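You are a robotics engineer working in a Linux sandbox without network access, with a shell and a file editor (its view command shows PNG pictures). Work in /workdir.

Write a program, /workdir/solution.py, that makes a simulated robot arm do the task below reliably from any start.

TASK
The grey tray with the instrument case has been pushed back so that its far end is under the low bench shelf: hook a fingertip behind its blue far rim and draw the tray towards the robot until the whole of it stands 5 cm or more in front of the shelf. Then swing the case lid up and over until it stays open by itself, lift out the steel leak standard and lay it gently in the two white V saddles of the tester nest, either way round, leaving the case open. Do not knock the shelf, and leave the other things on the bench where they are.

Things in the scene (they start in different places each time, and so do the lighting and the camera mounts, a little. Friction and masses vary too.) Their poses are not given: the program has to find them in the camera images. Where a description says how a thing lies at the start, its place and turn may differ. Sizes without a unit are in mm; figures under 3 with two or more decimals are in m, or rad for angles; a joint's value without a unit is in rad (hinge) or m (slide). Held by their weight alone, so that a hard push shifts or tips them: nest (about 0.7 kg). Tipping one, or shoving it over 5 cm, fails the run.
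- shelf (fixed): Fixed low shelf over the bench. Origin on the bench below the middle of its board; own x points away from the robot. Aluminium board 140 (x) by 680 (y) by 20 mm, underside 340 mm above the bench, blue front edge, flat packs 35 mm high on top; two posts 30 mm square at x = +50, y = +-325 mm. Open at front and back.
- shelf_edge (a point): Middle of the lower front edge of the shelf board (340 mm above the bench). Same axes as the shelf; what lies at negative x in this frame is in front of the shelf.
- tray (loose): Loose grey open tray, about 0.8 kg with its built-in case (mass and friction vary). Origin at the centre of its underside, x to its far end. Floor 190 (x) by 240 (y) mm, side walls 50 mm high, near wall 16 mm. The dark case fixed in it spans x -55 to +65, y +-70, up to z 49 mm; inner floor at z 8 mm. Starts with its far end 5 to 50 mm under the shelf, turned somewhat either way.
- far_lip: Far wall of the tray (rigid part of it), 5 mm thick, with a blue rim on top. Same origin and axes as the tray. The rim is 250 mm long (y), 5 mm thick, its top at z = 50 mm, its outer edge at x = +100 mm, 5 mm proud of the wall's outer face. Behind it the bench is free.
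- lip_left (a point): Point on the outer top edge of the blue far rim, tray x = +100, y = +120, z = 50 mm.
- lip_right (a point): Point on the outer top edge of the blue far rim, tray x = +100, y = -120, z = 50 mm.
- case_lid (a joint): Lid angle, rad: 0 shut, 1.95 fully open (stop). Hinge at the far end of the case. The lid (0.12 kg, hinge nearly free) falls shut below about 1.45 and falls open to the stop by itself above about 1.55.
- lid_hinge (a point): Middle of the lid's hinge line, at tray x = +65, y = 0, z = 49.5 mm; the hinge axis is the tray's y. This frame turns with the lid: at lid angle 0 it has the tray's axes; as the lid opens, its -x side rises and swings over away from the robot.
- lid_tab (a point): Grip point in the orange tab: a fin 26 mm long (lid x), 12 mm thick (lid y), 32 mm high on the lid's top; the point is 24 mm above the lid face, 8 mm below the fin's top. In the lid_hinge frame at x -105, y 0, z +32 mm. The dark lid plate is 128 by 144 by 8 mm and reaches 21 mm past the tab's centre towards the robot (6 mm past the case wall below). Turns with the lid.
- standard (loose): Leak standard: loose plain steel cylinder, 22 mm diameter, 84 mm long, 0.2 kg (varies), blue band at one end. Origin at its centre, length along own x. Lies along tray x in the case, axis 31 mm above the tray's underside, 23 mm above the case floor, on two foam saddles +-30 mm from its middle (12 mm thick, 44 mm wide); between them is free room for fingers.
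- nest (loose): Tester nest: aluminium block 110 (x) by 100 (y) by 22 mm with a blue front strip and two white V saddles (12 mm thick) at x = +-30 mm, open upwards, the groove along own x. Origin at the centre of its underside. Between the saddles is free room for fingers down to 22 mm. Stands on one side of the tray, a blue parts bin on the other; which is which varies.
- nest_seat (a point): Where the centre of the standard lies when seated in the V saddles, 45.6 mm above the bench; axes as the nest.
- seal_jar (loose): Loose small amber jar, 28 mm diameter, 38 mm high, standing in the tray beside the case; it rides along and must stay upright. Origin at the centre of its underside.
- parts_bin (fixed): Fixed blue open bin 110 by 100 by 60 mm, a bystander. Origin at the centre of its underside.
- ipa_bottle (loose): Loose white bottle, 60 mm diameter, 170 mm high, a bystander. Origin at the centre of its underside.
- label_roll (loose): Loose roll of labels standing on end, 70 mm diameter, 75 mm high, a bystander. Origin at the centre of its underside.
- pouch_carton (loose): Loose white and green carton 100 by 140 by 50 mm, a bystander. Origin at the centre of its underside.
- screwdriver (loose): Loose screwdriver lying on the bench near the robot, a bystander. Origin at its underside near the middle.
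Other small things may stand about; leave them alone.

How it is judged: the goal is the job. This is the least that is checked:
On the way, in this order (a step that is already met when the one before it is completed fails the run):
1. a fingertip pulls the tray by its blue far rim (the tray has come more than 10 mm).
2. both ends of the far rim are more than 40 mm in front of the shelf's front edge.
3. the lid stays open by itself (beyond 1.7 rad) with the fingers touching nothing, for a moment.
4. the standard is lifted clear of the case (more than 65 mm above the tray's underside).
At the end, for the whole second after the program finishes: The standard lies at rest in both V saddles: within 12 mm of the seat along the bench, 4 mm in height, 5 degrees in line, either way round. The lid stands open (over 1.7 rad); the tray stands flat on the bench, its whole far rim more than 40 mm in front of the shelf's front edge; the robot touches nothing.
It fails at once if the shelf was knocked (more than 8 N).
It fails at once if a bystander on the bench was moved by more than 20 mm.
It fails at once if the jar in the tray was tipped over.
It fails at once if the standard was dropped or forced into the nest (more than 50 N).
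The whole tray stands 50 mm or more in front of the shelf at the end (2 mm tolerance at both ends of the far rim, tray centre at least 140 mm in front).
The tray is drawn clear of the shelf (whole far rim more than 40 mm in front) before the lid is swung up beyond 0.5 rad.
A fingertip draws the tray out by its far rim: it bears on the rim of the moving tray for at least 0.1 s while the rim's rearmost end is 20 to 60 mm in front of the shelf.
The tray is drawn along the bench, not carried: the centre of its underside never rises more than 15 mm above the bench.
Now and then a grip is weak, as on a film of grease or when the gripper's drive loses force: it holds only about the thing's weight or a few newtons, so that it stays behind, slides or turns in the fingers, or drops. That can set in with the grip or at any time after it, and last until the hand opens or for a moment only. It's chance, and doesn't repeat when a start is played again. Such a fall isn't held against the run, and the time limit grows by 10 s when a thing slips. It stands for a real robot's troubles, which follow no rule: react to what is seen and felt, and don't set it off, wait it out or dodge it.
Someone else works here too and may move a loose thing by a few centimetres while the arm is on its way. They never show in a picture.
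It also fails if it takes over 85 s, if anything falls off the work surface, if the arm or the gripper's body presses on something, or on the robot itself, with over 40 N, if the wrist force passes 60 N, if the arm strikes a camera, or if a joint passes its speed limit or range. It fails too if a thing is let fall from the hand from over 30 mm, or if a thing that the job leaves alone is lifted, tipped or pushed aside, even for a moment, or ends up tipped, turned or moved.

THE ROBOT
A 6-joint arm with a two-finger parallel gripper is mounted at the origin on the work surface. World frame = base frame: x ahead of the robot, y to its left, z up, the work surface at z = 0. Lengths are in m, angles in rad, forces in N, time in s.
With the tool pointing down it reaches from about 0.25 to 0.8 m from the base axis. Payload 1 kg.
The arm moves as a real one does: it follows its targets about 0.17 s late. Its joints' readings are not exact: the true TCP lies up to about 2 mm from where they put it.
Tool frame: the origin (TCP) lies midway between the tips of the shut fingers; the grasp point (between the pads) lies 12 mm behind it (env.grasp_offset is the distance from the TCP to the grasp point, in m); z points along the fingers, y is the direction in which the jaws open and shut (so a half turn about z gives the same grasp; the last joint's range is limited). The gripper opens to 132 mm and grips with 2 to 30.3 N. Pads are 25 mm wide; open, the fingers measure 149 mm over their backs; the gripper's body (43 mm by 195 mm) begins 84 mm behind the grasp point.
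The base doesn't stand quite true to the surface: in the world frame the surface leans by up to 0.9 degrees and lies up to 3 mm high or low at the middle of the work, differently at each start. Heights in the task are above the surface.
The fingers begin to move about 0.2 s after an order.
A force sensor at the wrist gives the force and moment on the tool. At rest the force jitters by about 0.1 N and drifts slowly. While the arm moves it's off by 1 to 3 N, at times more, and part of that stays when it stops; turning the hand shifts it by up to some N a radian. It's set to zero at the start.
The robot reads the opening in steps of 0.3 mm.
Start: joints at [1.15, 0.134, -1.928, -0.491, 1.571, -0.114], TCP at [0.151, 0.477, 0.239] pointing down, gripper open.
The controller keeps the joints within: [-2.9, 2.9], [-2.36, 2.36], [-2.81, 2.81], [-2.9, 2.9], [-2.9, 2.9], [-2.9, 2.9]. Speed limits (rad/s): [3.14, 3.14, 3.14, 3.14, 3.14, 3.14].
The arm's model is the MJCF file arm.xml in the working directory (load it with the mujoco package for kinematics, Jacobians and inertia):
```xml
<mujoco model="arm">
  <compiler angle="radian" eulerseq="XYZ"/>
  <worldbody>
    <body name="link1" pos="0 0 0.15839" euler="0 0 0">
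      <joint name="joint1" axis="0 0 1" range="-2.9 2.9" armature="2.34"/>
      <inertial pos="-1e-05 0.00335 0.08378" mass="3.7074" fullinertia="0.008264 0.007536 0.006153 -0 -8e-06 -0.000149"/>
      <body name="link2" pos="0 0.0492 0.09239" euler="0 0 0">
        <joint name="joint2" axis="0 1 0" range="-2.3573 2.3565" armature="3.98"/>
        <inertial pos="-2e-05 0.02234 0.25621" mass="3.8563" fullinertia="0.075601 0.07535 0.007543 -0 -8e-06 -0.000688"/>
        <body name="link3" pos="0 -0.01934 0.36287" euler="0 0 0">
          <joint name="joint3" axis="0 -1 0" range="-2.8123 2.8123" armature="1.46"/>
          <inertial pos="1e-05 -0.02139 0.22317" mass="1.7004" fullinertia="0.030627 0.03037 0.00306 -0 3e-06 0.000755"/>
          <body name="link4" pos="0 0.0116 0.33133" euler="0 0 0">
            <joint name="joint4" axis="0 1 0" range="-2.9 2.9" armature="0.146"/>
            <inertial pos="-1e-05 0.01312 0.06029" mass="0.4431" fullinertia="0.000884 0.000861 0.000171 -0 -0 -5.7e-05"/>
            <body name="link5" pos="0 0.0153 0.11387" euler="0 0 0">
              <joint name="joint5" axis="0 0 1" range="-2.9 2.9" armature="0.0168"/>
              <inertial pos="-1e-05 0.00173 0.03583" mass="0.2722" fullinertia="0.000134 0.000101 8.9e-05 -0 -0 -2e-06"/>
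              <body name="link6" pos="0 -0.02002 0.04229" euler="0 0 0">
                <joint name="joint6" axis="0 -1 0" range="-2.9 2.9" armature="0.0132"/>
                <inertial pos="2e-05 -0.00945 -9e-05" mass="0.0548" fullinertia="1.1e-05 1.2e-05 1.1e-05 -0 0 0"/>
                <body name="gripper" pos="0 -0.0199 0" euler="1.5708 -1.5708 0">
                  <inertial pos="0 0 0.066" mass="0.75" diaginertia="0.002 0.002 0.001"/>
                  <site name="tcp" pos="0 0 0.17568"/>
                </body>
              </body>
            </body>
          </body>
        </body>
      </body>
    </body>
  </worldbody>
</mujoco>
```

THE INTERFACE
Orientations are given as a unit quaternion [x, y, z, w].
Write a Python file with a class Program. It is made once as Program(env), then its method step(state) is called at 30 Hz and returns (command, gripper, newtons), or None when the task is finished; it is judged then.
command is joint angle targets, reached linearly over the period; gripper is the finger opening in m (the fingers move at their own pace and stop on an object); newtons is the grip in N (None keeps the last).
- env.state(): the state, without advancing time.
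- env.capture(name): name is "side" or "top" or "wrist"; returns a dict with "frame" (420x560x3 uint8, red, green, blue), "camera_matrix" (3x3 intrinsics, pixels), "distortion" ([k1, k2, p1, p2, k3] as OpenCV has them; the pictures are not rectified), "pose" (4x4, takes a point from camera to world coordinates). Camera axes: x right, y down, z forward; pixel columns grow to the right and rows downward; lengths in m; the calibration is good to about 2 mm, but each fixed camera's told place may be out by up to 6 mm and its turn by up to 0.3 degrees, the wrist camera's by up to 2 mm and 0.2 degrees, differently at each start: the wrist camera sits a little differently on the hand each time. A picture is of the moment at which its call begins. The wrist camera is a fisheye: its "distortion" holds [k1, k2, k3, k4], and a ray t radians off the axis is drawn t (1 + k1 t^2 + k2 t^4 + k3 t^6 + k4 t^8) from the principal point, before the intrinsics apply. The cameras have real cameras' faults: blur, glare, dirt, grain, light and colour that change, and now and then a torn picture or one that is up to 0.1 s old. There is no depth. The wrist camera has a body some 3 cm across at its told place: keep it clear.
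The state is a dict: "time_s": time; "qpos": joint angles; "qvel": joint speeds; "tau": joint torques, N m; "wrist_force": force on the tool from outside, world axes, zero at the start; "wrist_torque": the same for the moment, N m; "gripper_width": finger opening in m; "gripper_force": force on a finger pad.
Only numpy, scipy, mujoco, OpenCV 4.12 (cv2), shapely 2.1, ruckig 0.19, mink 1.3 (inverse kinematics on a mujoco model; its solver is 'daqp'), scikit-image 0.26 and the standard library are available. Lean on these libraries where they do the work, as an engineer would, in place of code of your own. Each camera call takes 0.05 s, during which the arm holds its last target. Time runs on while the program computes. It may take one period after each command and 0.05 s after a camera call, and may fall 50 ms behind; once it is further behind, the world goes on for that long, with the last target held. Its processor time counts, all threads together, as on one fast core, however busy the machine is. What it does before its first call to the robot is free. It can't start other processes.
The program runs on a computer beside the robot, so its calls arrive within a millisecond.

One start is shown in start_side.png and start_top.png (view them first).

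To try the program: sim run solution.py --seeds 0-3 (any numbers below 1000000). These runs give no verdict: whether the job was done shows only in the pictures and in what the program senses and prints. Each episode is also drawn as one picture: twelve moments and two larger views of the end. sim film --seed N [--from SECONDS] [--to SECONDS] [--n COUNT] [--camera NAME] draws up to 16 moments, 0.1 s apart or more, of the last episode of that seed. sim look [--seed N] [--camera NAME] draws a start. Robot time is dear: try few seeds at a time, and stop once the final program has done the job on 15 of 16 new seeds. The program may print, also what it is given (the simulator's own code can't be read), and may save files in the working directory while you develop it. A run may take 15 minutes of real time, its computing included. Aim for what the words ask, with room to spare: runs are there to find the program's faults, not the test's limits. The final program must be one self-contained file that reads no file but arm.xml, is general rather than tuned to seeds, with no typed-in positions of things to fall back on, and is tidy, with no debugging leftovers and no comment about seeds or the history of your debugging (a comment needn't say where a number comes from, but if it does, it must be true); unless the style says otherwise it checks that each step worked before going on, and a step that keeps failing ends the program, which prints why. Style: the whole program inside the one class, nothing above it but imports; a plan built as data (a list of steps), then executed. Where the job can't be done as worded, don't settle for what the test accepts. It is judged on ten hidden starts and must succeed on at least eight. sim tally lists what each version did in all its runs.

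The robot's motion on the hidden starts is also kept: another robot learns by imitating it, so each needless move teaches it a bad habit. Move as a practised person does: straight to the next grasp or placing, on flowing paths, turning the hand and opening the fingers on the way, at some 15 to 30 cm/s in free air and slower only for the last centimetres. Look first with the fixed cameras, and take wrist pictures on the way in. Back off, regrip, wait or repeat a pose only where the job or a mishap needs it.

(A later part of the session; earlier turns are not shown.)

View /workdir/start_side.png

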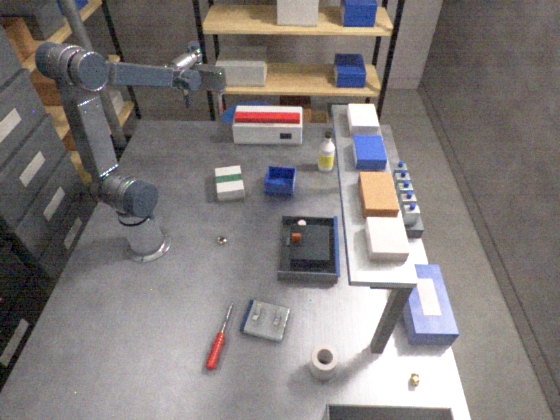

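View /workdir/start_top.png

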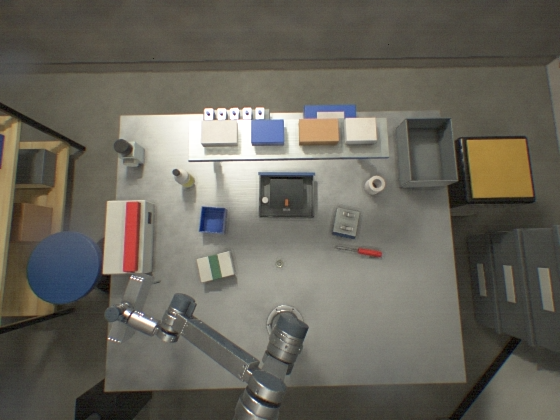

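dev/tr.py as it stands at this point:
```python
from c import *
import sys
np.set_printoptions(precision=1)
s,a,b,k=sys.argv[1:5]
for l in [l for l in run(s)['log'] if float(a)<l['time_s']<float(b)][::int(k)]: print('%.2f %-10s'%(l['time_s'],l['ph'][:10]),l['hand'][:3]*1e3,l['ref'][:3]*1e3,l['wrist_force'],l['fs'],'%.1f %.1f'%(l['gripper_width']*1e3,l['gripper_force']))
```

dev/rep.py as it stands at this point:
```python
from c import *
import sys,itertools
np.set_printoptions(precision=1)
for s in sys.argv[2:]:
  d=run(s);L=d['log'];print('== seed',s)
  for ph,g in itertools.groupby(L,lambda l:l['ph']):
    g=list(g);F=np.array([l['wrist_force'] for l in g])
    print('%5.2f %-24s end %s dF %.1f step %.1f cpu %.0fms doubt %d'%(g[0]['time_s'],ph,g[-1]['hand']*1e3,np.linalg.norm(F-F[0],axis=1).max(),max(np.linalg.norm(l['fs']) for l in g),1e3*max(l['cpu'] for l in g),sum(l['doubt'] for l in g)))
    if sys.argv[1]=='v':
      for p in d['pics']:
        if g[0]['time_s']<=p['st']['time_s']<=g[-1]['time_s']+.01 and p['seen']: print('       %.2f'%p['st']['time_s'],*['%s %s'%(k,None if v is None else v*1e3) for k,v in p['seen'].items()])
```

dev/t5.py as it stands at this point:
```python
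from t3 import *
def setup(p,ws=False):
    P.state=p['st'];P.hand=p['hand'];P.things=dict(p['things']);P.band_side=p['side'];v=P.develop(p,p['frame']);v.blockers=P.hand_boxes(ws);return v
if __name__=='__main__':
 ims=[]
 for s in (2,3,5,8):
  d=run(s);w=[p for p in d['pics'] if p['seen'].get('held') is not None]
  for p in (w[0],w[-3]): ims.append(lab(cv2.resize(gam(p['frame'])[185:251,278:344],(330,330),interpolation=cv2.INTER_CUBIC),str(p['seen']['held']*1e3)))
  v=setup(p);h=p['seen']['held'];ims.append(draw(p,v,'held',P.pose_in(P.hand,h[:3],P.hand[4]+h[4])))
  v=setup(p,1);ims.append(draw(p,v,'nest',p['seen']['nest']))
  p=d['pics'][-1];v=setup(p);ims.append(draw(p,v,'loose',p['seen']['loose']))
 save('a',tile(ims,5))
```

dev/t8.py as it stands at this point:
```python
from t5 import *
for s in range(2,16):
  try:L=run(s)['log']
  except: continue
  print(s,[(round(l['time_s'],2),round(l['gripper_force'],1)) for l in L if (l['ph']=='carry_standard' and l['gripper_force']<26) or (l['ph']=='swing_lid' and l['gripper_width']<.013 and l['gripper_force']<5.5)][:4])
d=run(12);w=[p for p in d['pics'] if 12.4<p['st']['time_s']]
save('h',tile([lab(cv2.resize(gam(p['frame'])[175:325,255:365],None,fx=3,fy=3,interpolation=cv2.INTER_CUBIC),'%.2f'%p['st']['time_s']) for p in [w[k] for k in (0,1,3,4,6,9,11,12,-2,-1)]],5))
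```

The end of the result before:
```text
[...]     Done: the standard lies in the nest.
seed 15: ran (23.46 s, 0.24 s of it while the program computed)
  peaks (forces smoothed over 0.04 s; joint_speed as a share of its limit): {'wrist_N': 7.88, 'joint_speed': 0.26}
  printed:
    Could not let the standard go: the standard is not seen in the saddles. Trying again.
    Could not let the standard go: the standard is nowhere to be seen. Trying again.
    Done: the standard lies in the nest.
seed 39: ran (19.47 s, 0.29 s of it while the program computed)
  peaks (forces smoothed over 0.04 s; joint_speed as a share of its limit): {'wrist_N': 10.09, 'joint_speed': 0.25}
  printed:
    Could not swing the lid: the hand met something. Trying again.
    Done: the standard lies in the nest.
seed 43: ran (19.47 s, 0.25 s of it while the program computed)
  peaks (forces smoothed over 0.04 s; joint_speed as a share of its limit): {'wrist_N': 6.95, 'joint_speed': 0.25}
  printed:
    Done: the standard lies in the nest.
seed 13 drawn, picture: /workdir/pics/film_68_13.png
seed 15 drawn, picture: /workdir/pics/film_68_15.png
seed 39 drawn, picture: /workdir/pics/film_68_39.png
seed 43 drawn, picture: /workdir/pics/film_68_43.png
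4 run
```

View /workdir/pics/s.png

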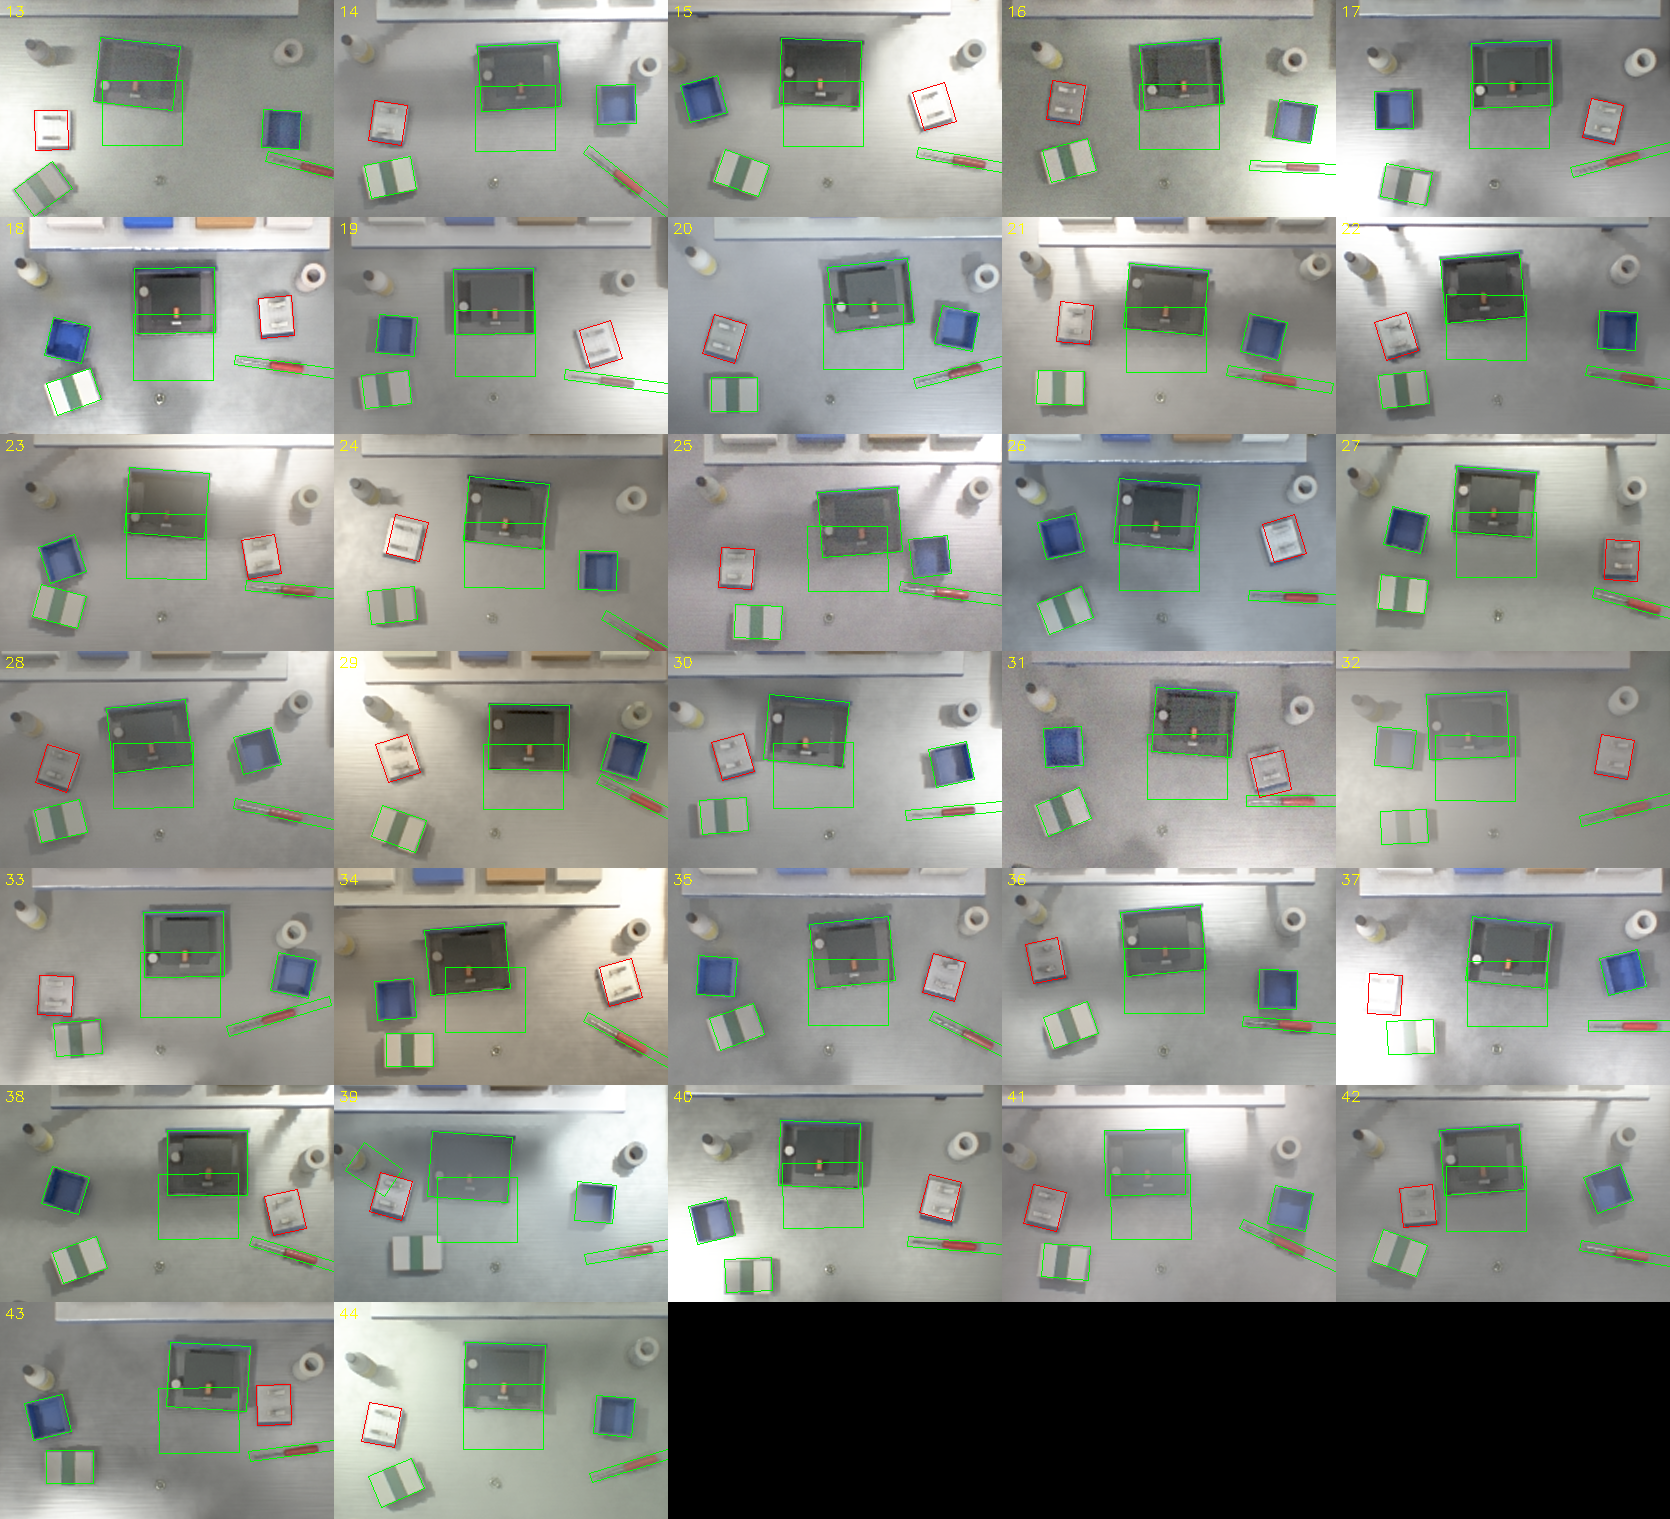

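```bash
cd /workdir/dev; python tr.py 39 9.9 11.4 3; python rep.py v 15 | tail -28 | cut -c1-130; cat > t8.py <<'E'
from t5 import *
d=run(15);w=[p for p in d['pics'] if 'seated' in p['seen']];ims=[]
for p in (w[0],w[2],w[-1]):
    v=setup(p);n=P.things['seated'];a,sc=P.snap(v,'seated',n,*P.TRACKING['seated'][:2]);b,q=P.refine(v,'seated',a,P.TRACKING['seated'][2]);print(n*1e3,a*1e3,b*1e3,q);ims.append(draw(p,v,'seated',b,S=420))
p=[p for p in run(39)['pics'] if p['ph']=='grip_tab'][-1]
save('h',np.hstack(ims+[gam(p['frame'])]))
E
python t8.py
```

View /workdir/pics/h.png

```text
9.93 swing_lid  [515.5  72.5 158.7] [535.9  69.9 150.1] [ 1.  -4.1  9.5] [ 2.7 -1.7  6. ] 12.0 6.0
10.03 swing_lid  [526.3  72.5 156.1] [535.9  69.9 150.1] [ 1.5 -4.3  9. ] [ 3.1 -1.7  3.4] 12.0 6.0
10.12 swing_lid  [533.3  72.4 153.8] [535.9  69.9 150.1] [ 3.1 -3.9  9.5] [ 4.7 -1.5  0.3] 12.0 6.0
10.22 swing_lid  [535.8  72.4 152.8] [535.9  69.9 150.1] [ 2.8 -4.2  9.4] [ 4.1 -0.7 -0.2] 12.0 6.0
10.32 swing_lid  [534.7  72.5 150.3] [535.3  69.9 158.8] [ 0.6 -0.7 -0.3] [  0.4   2.8 -10.6] 20.0 0.0
10.43 swing_lid  [534.5  72.3 149.4] [534.3  69.9 171.8] [ 0.8 -1.7  0.3] [-0.4  2.4 -9.5] 40.1 0.0
10.53 swing_lid  [534.6  71.5 149.4] [533.4  69.9 184.7] [ 0.8 -1.3  0.5] [-0.4  2.7 -8.8] 45.4 0.0
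10.62 swing_lid  [535.3  70.8 154.1] [532.4  69.9 197.7] [ 0.8 -1.2  0. ] [-0.7  3.  -9.5] 45.8 0.0
10.72 recover_li [534.7  70.4 165.6] [534.2  70.3 169.9] [ 1.7 -0.8 -0.6] [0. 0. 0.] 46.1 0.0
10.82 recover_li [534.3  70.3 177.3] [532.9  70.2 182.9] [-0.  -1.4  2.5] [0. 0. 0.] 46.1 0.0
10.93 recover_li [533.6  70.3 172.8] [531.6  70.  195.8] [ 1.7 -1.3 -0.2] [0. 0. 0.] 46.1 0.0
11.03 recover_li [533.4  70.3 170.9] [525.9  69.9 204.5] [ 1.2 -1.3  0.2] [0. 0. 0.] 46.1 0.0
11.12 recover_li [533.8  70.3 177.6] [507.1  69.9 202.4] [ 1.2 -1.5 -0.7] [0. 0. 0.] 46.1 0.0
11.22 recover_li [532.2  70.2 190. ] [488.2  69.8 200.4] [ 1.3 -1.7 -0.5] [ 0.4 -0.9 -1.2] 46.1 0.0
11.32 recover_li [526.4  70.  200. ] [469.3  69.8 198.4] [ 1.5 -2.   0.3] [0.9 0.  0.7] 46.1 0.0
       12.09 cased [469.2  31.9  27.2   1.   -0. ]
       12.34 cased [469.1  32.   27.2   0.8  -0. ]
       12.59 cased [468.9  32.2  27.2   0.8   0. ]
       12.84 cased [468.8  32.2  27.2   0.6  -0. ]
12.99 check_standard_gripped   end [469.3  32.1  27.7   0.9 260.8] dF 1.3 step 1.2 cpu 1ms doubt 0
13.43 carry_standard           end [ 489.1 -284.1   47.1  311.5  260.7] dF 5.8 step 5.0 cpu 37ms doubt 0
       13.96 held [  -0.1    0.6    1.     0.  -252.6]
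       14.21 held [   0.3    0.8    2.4    0.  -254.3]
       14.46 held [   0.3    1.     2.4    0.  -252.2]
       14.71 held [  -0.1    0.9    1.2    0.  -243.3]
       14.96 nest [ 489.6 -282.1   -0.8  300.7    0. ] held [   0.5    1.     1.8    0.  -233.6]
       15.21 nest [ 488.3 -283.    -1.2  311.2    0. ] held [   0.3    1.1    1.6    0.  -233.6]
       15.46 nest None held [   0.4    1.2    1.7    0.  -224.9]
       15.71 nest None held [   0.     1.     1.1    0.  -237.8]
       15.96 nest None held [   0.2    1.1    1.5    0.  -236.5]
       16.21 nest None held [   0.3    1.2    1.9    0.  -236.7]
       16.46 nest None held [   0.2    0.9    1.4    0.  -236. ]
       16.71 nest None held [   0.2    0.8    1.1    0.  -232.8]
16.82 leave_standard           end [ 490.3 -285.3   96.9  312.6  264.1] dF 2.4 step 2.8 cpu 1ms doubt 0
17.79 check_seated             end [ 489.4 -284.5  102.   311.6  261.8] dF 1.0 step 1.1 cpu 12ms doubt 0
       17.86 seated [ 490.3 -291.2   43.5  314.7   -0. ]
       18.11 seated [ 490.3 -291.1   43.5  318.1   -0. ]
       18.36 seated [ 490.2 -291.2   43.4  319.8   -0. ]
       18.61 seated [ 490.3 -291.2   43.5  319.5   -0. ]
       18.86 seated [ 490.3 -291.2   43.5  321.    -0. ]
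19.01 recover_standard         end [476.7 -30.1 115.2   0.8 260.3] dF 3.1 step 2.6 cpu 19ms doubt 0
       19.61 seated [ 490.1 -291.    44.8  312.4   -0. ]
       22.11 seated [ 493.  -283.1   45.   305.4    0. ]
[ 488.3 -283.    44.4  311.2    0. ] [ 490.7 -290.6   44.4  311.2    0. ] [ 490.3 -291.2   43.5  314.7   -0. ] 0.9545454545454546
[ 490.3 -291.1   43.5  318.1   -0. ] [ 490.3 -291.1   43.5  318.1   -0. ] [ 490.2 -291.2   43.4  319.8   -0. ] 0.9545454545454546
[ 488.3 -283.    44.4  311.2    0. ] [ 494.5 -289.4   44.4  311.2    0. ] [ 493.  -283.1   45.   305.4    0. ] 0.7878787878787878
```

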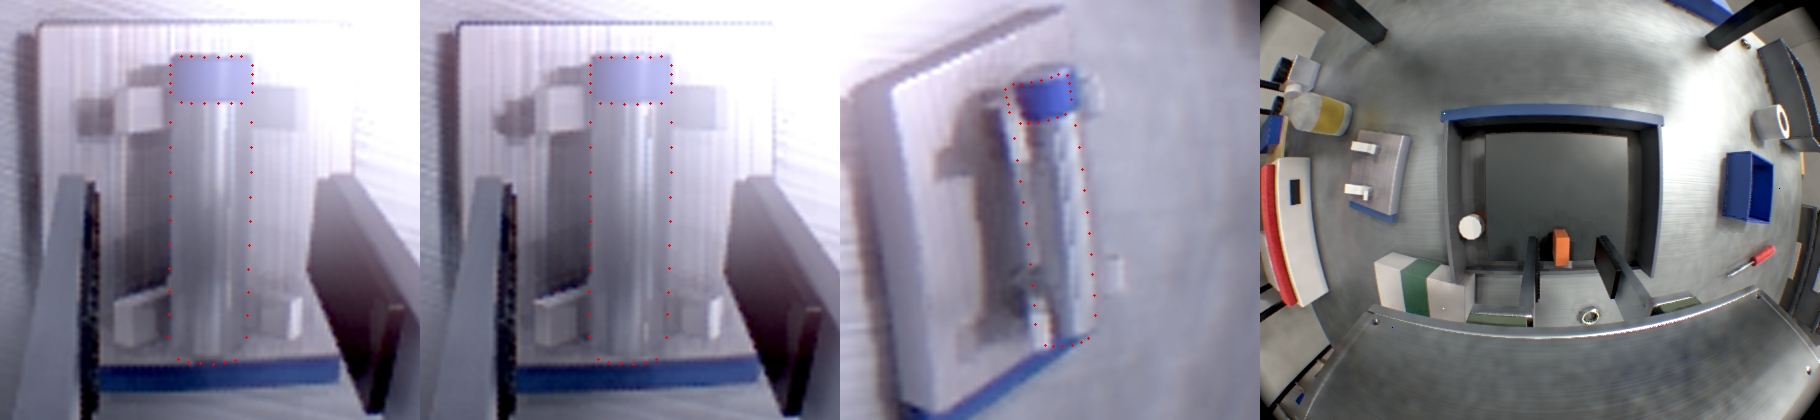

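```bash
cd /workdir/dev; cat > t9.py <<'E'
from t5 import *
import sys
ims=[]
for s in sys.argv[1:]:
    d=run(s);w=[p for p in d['pics'] if 'nest' in p['seen']];n=w[0]['things']['nest'];o=[]
    ref=[p['seen']['seated'] for p in d['pics'] if p['seen'].get('seated') is not None][0]
    for p in w[:11]:
        v=setup(p,1);a,sc=P.snap(v,'nest',n,*P.TRACKING['nest'][:2]);b,q=P.refine(v,'nest',a,P.TRACKING['nest'][2])
        P.things['nest']=n;r=P.sight(v,'nest')
        if r is not None:n=b=r
        e=P.to_local(ref,b[:3])*1e3;o.append('%s%.0f,%.1f,%.0f(%.2f)'%('' if r is not None else 'X',e[0],e[1],(b[3]-ref[3])*1e2,q))
        if s==sys.argv[1]: ims.append(draw(p,v,'nest',b,o[-1],400))
    print(s,*o)
save('h',tile(ims[:8],4))
E
python t9.py 15 2 3 4 5 6 12 13 14 39 43
```

View /workdir/pics/h.png

```text
15 2,8.9,-1(0.73) 1,8.4,-0(0.91) X-27,6.6,4(0.50) X-1,7.1,4(0.62) X-22,3.0,22(0.51) X-3,3.3,6(0.59) X-3,4.2,4(0.68) X-4,3.9,4(0.56)
Traceback (most recent call last):
  File "/workdir/dev/t9.py", line 6, in <module>
    ref=[p['seen']['seated'] for p in d['pics'] if p['seen'].get('seated') is not None][0]
        ~~~~~~~~~~~~~~~~~~~~~~~~~~~~~~~~~~~~~~~~~~~~~~~~~~~~~~~~~~~~~~~~~~~~~~~~~~~~~~~^^^
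IndexError: list index out of range
```

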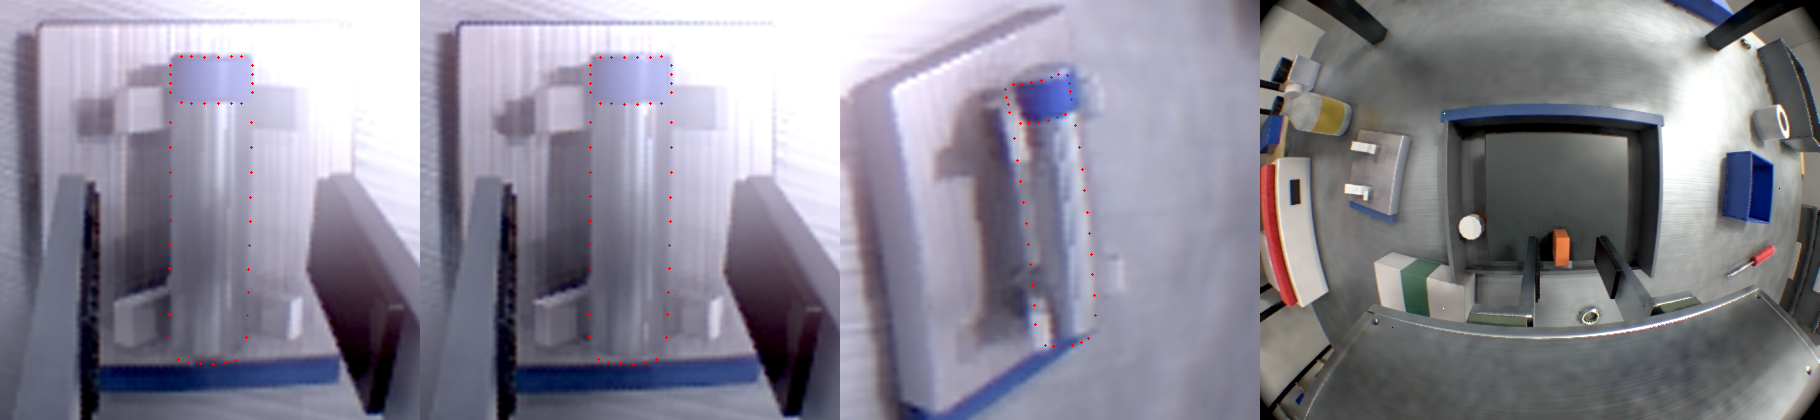

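```bash
cd /workdir/dev; sed -i "s/ref=\[p\['seen'\]\['seated'\] for p in d\['pics'\] if p\['seen'\].get('seated') is not None\]\[0\]/ref=([p['seen']['seated'] for p in d['pics'] if p['seen'].get('seated') is not None]+[d['things']['nest']])[0]/" t9.py; python t9.py 15 2 3 4 5 6 12 13 14 39 43
```

View /workdir/pics/h.png

```text
15 2,8.9,-1(0.73) 1,8.4,-0(0.91) X-27,6.6,4(0.50) X-1,7.1,4(0.62) X-22,3.0,22(0.51) X-3,3.3,6(0.59) X-3,4.2,4(0.68) X-4,3.9,4(0.56)
2 -19,1.9,1(0.76) -20,3.3,2(0.83) -20,4.5,1(0.79) -19,6.0,-1(0.83) -18,6.3,-1(0.77) 0,1.5,0(0.84) -1,2.2,1(0.85) -0,-0.2,0(0.89) 0,0.3,2(1.00) 0,-0.0,-0(1.00) 0,-0.0,-0(1.00)
3 5,7.6,-1(0.84) 4,4.5,-1(0.86) 4,3.5,-1(0.85) 3,2.2,-2(0.86) 2,0.3,-1(0.94) 2,3.5,-2(0.98) 1,0.8,-2(0.91) 0,0.1,-1(1.00) 0,-0.0,-1(1.00) 0,-0.1,-0(1.00) 0,-0.1,-0(1.00)
4 -5,2.7,-1(0.89) -5,3.1,-1(0.90) -4,3.8,-1(0.90) -3,2.9,-1(0.85) -3,1.8,-1(0.87) -2,2.0,-1(0.94) -1,1.7,-1(0.98) -1,0.8,-0(0.94) -0,-0.2,-0(1.00) -0,0.1,-0(1.00) -0,-0.0,-0(1.00)
5 3,3.6,-2(0.90) 4,1.6,-1(0.87) 4,0.6,-0(0.90) 4,-0.1,-1(0.87) 3,0.4,-0(0.81) 3,1.4,0(0.84) 2,0.5,-0(0.85) 2,0.5,0(0.87) 2,0.9,-2(0.85) 1,0.5,0(0.95) 0,-0.1,0(1.00)
6 3,-2.1,0(0.86) 3,-1.5,1(0.88) 2,-1.4,1(0.97) 1,0.7,0(0.93) 0,1.0,-0(0.97) 0,-1.3,1(0.94) 0,-0.0,0(0.97) -0,-0.1,-0(0.97) -0,-0.3,-0(1.00)
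12 4,-0.9,-2(0.87) 4,-0.6,-1(0.86) 3,-0.7,-2(0.96) 2,0.7,-3(0.96) 1,1.1,-1(0.90) 0,1.7,-2(0.83) 0,1.6,-1(1.00) 0,0.8,-0(1.00) 0,0.7,-0(1.00) 0,0.6,0(0.81) 0,0.6,-0(0.80)
13 -2,-9.9,0(0.83) -1,-0.5,1(0.85) -1,0.9,-0(0.91) X-17,-14.3,19(0.55) -1,-0.6,0(0.87) -1,0.2,-0(1.00) -1,0.4,-1(1.00) -1,0.2,-0(1.00) -1,0.2,-0(1.00) -1,0.3,-0(1.00)
14 -1,-2.0,2(0.91) -2,-0.8,2(0.89) -2,-1.3,1(0.93) -2,-1.6,2(1.00) -1,-1.3,1(1.00) -1,-0.9,1(1.00) -1,-1.0,1(1.00) -1,-0.9,0(1.00) -1,-0.9,0(1.00)
39 -2,-1.1,-0(0.89) -2,-0.3,1(0.96) -2,-0.8,1(0.87) -1,-0.9,1(0.98) -1,-1.0,2(1.00) -0,-1.0,1(1.00) -0,-0.9,0(1.00) -0,-1.0,-0(1.00) -0,-0.8,-1(1.00)
43 2,-3.1,-1(0.86) 2,-2.0,-1(0.94) 1,-0.9,-1(0.94) 1,0.6,-1(0.98) 0,0.7,-1(0.95) -1,1.1,-1(0.89) -1,1.0,-1(0.97) -1,1.0,-0(1.00) -1,1.1,0(0.96) -1,1.1,0(1.00) -1,1.1,0(1.00)
```

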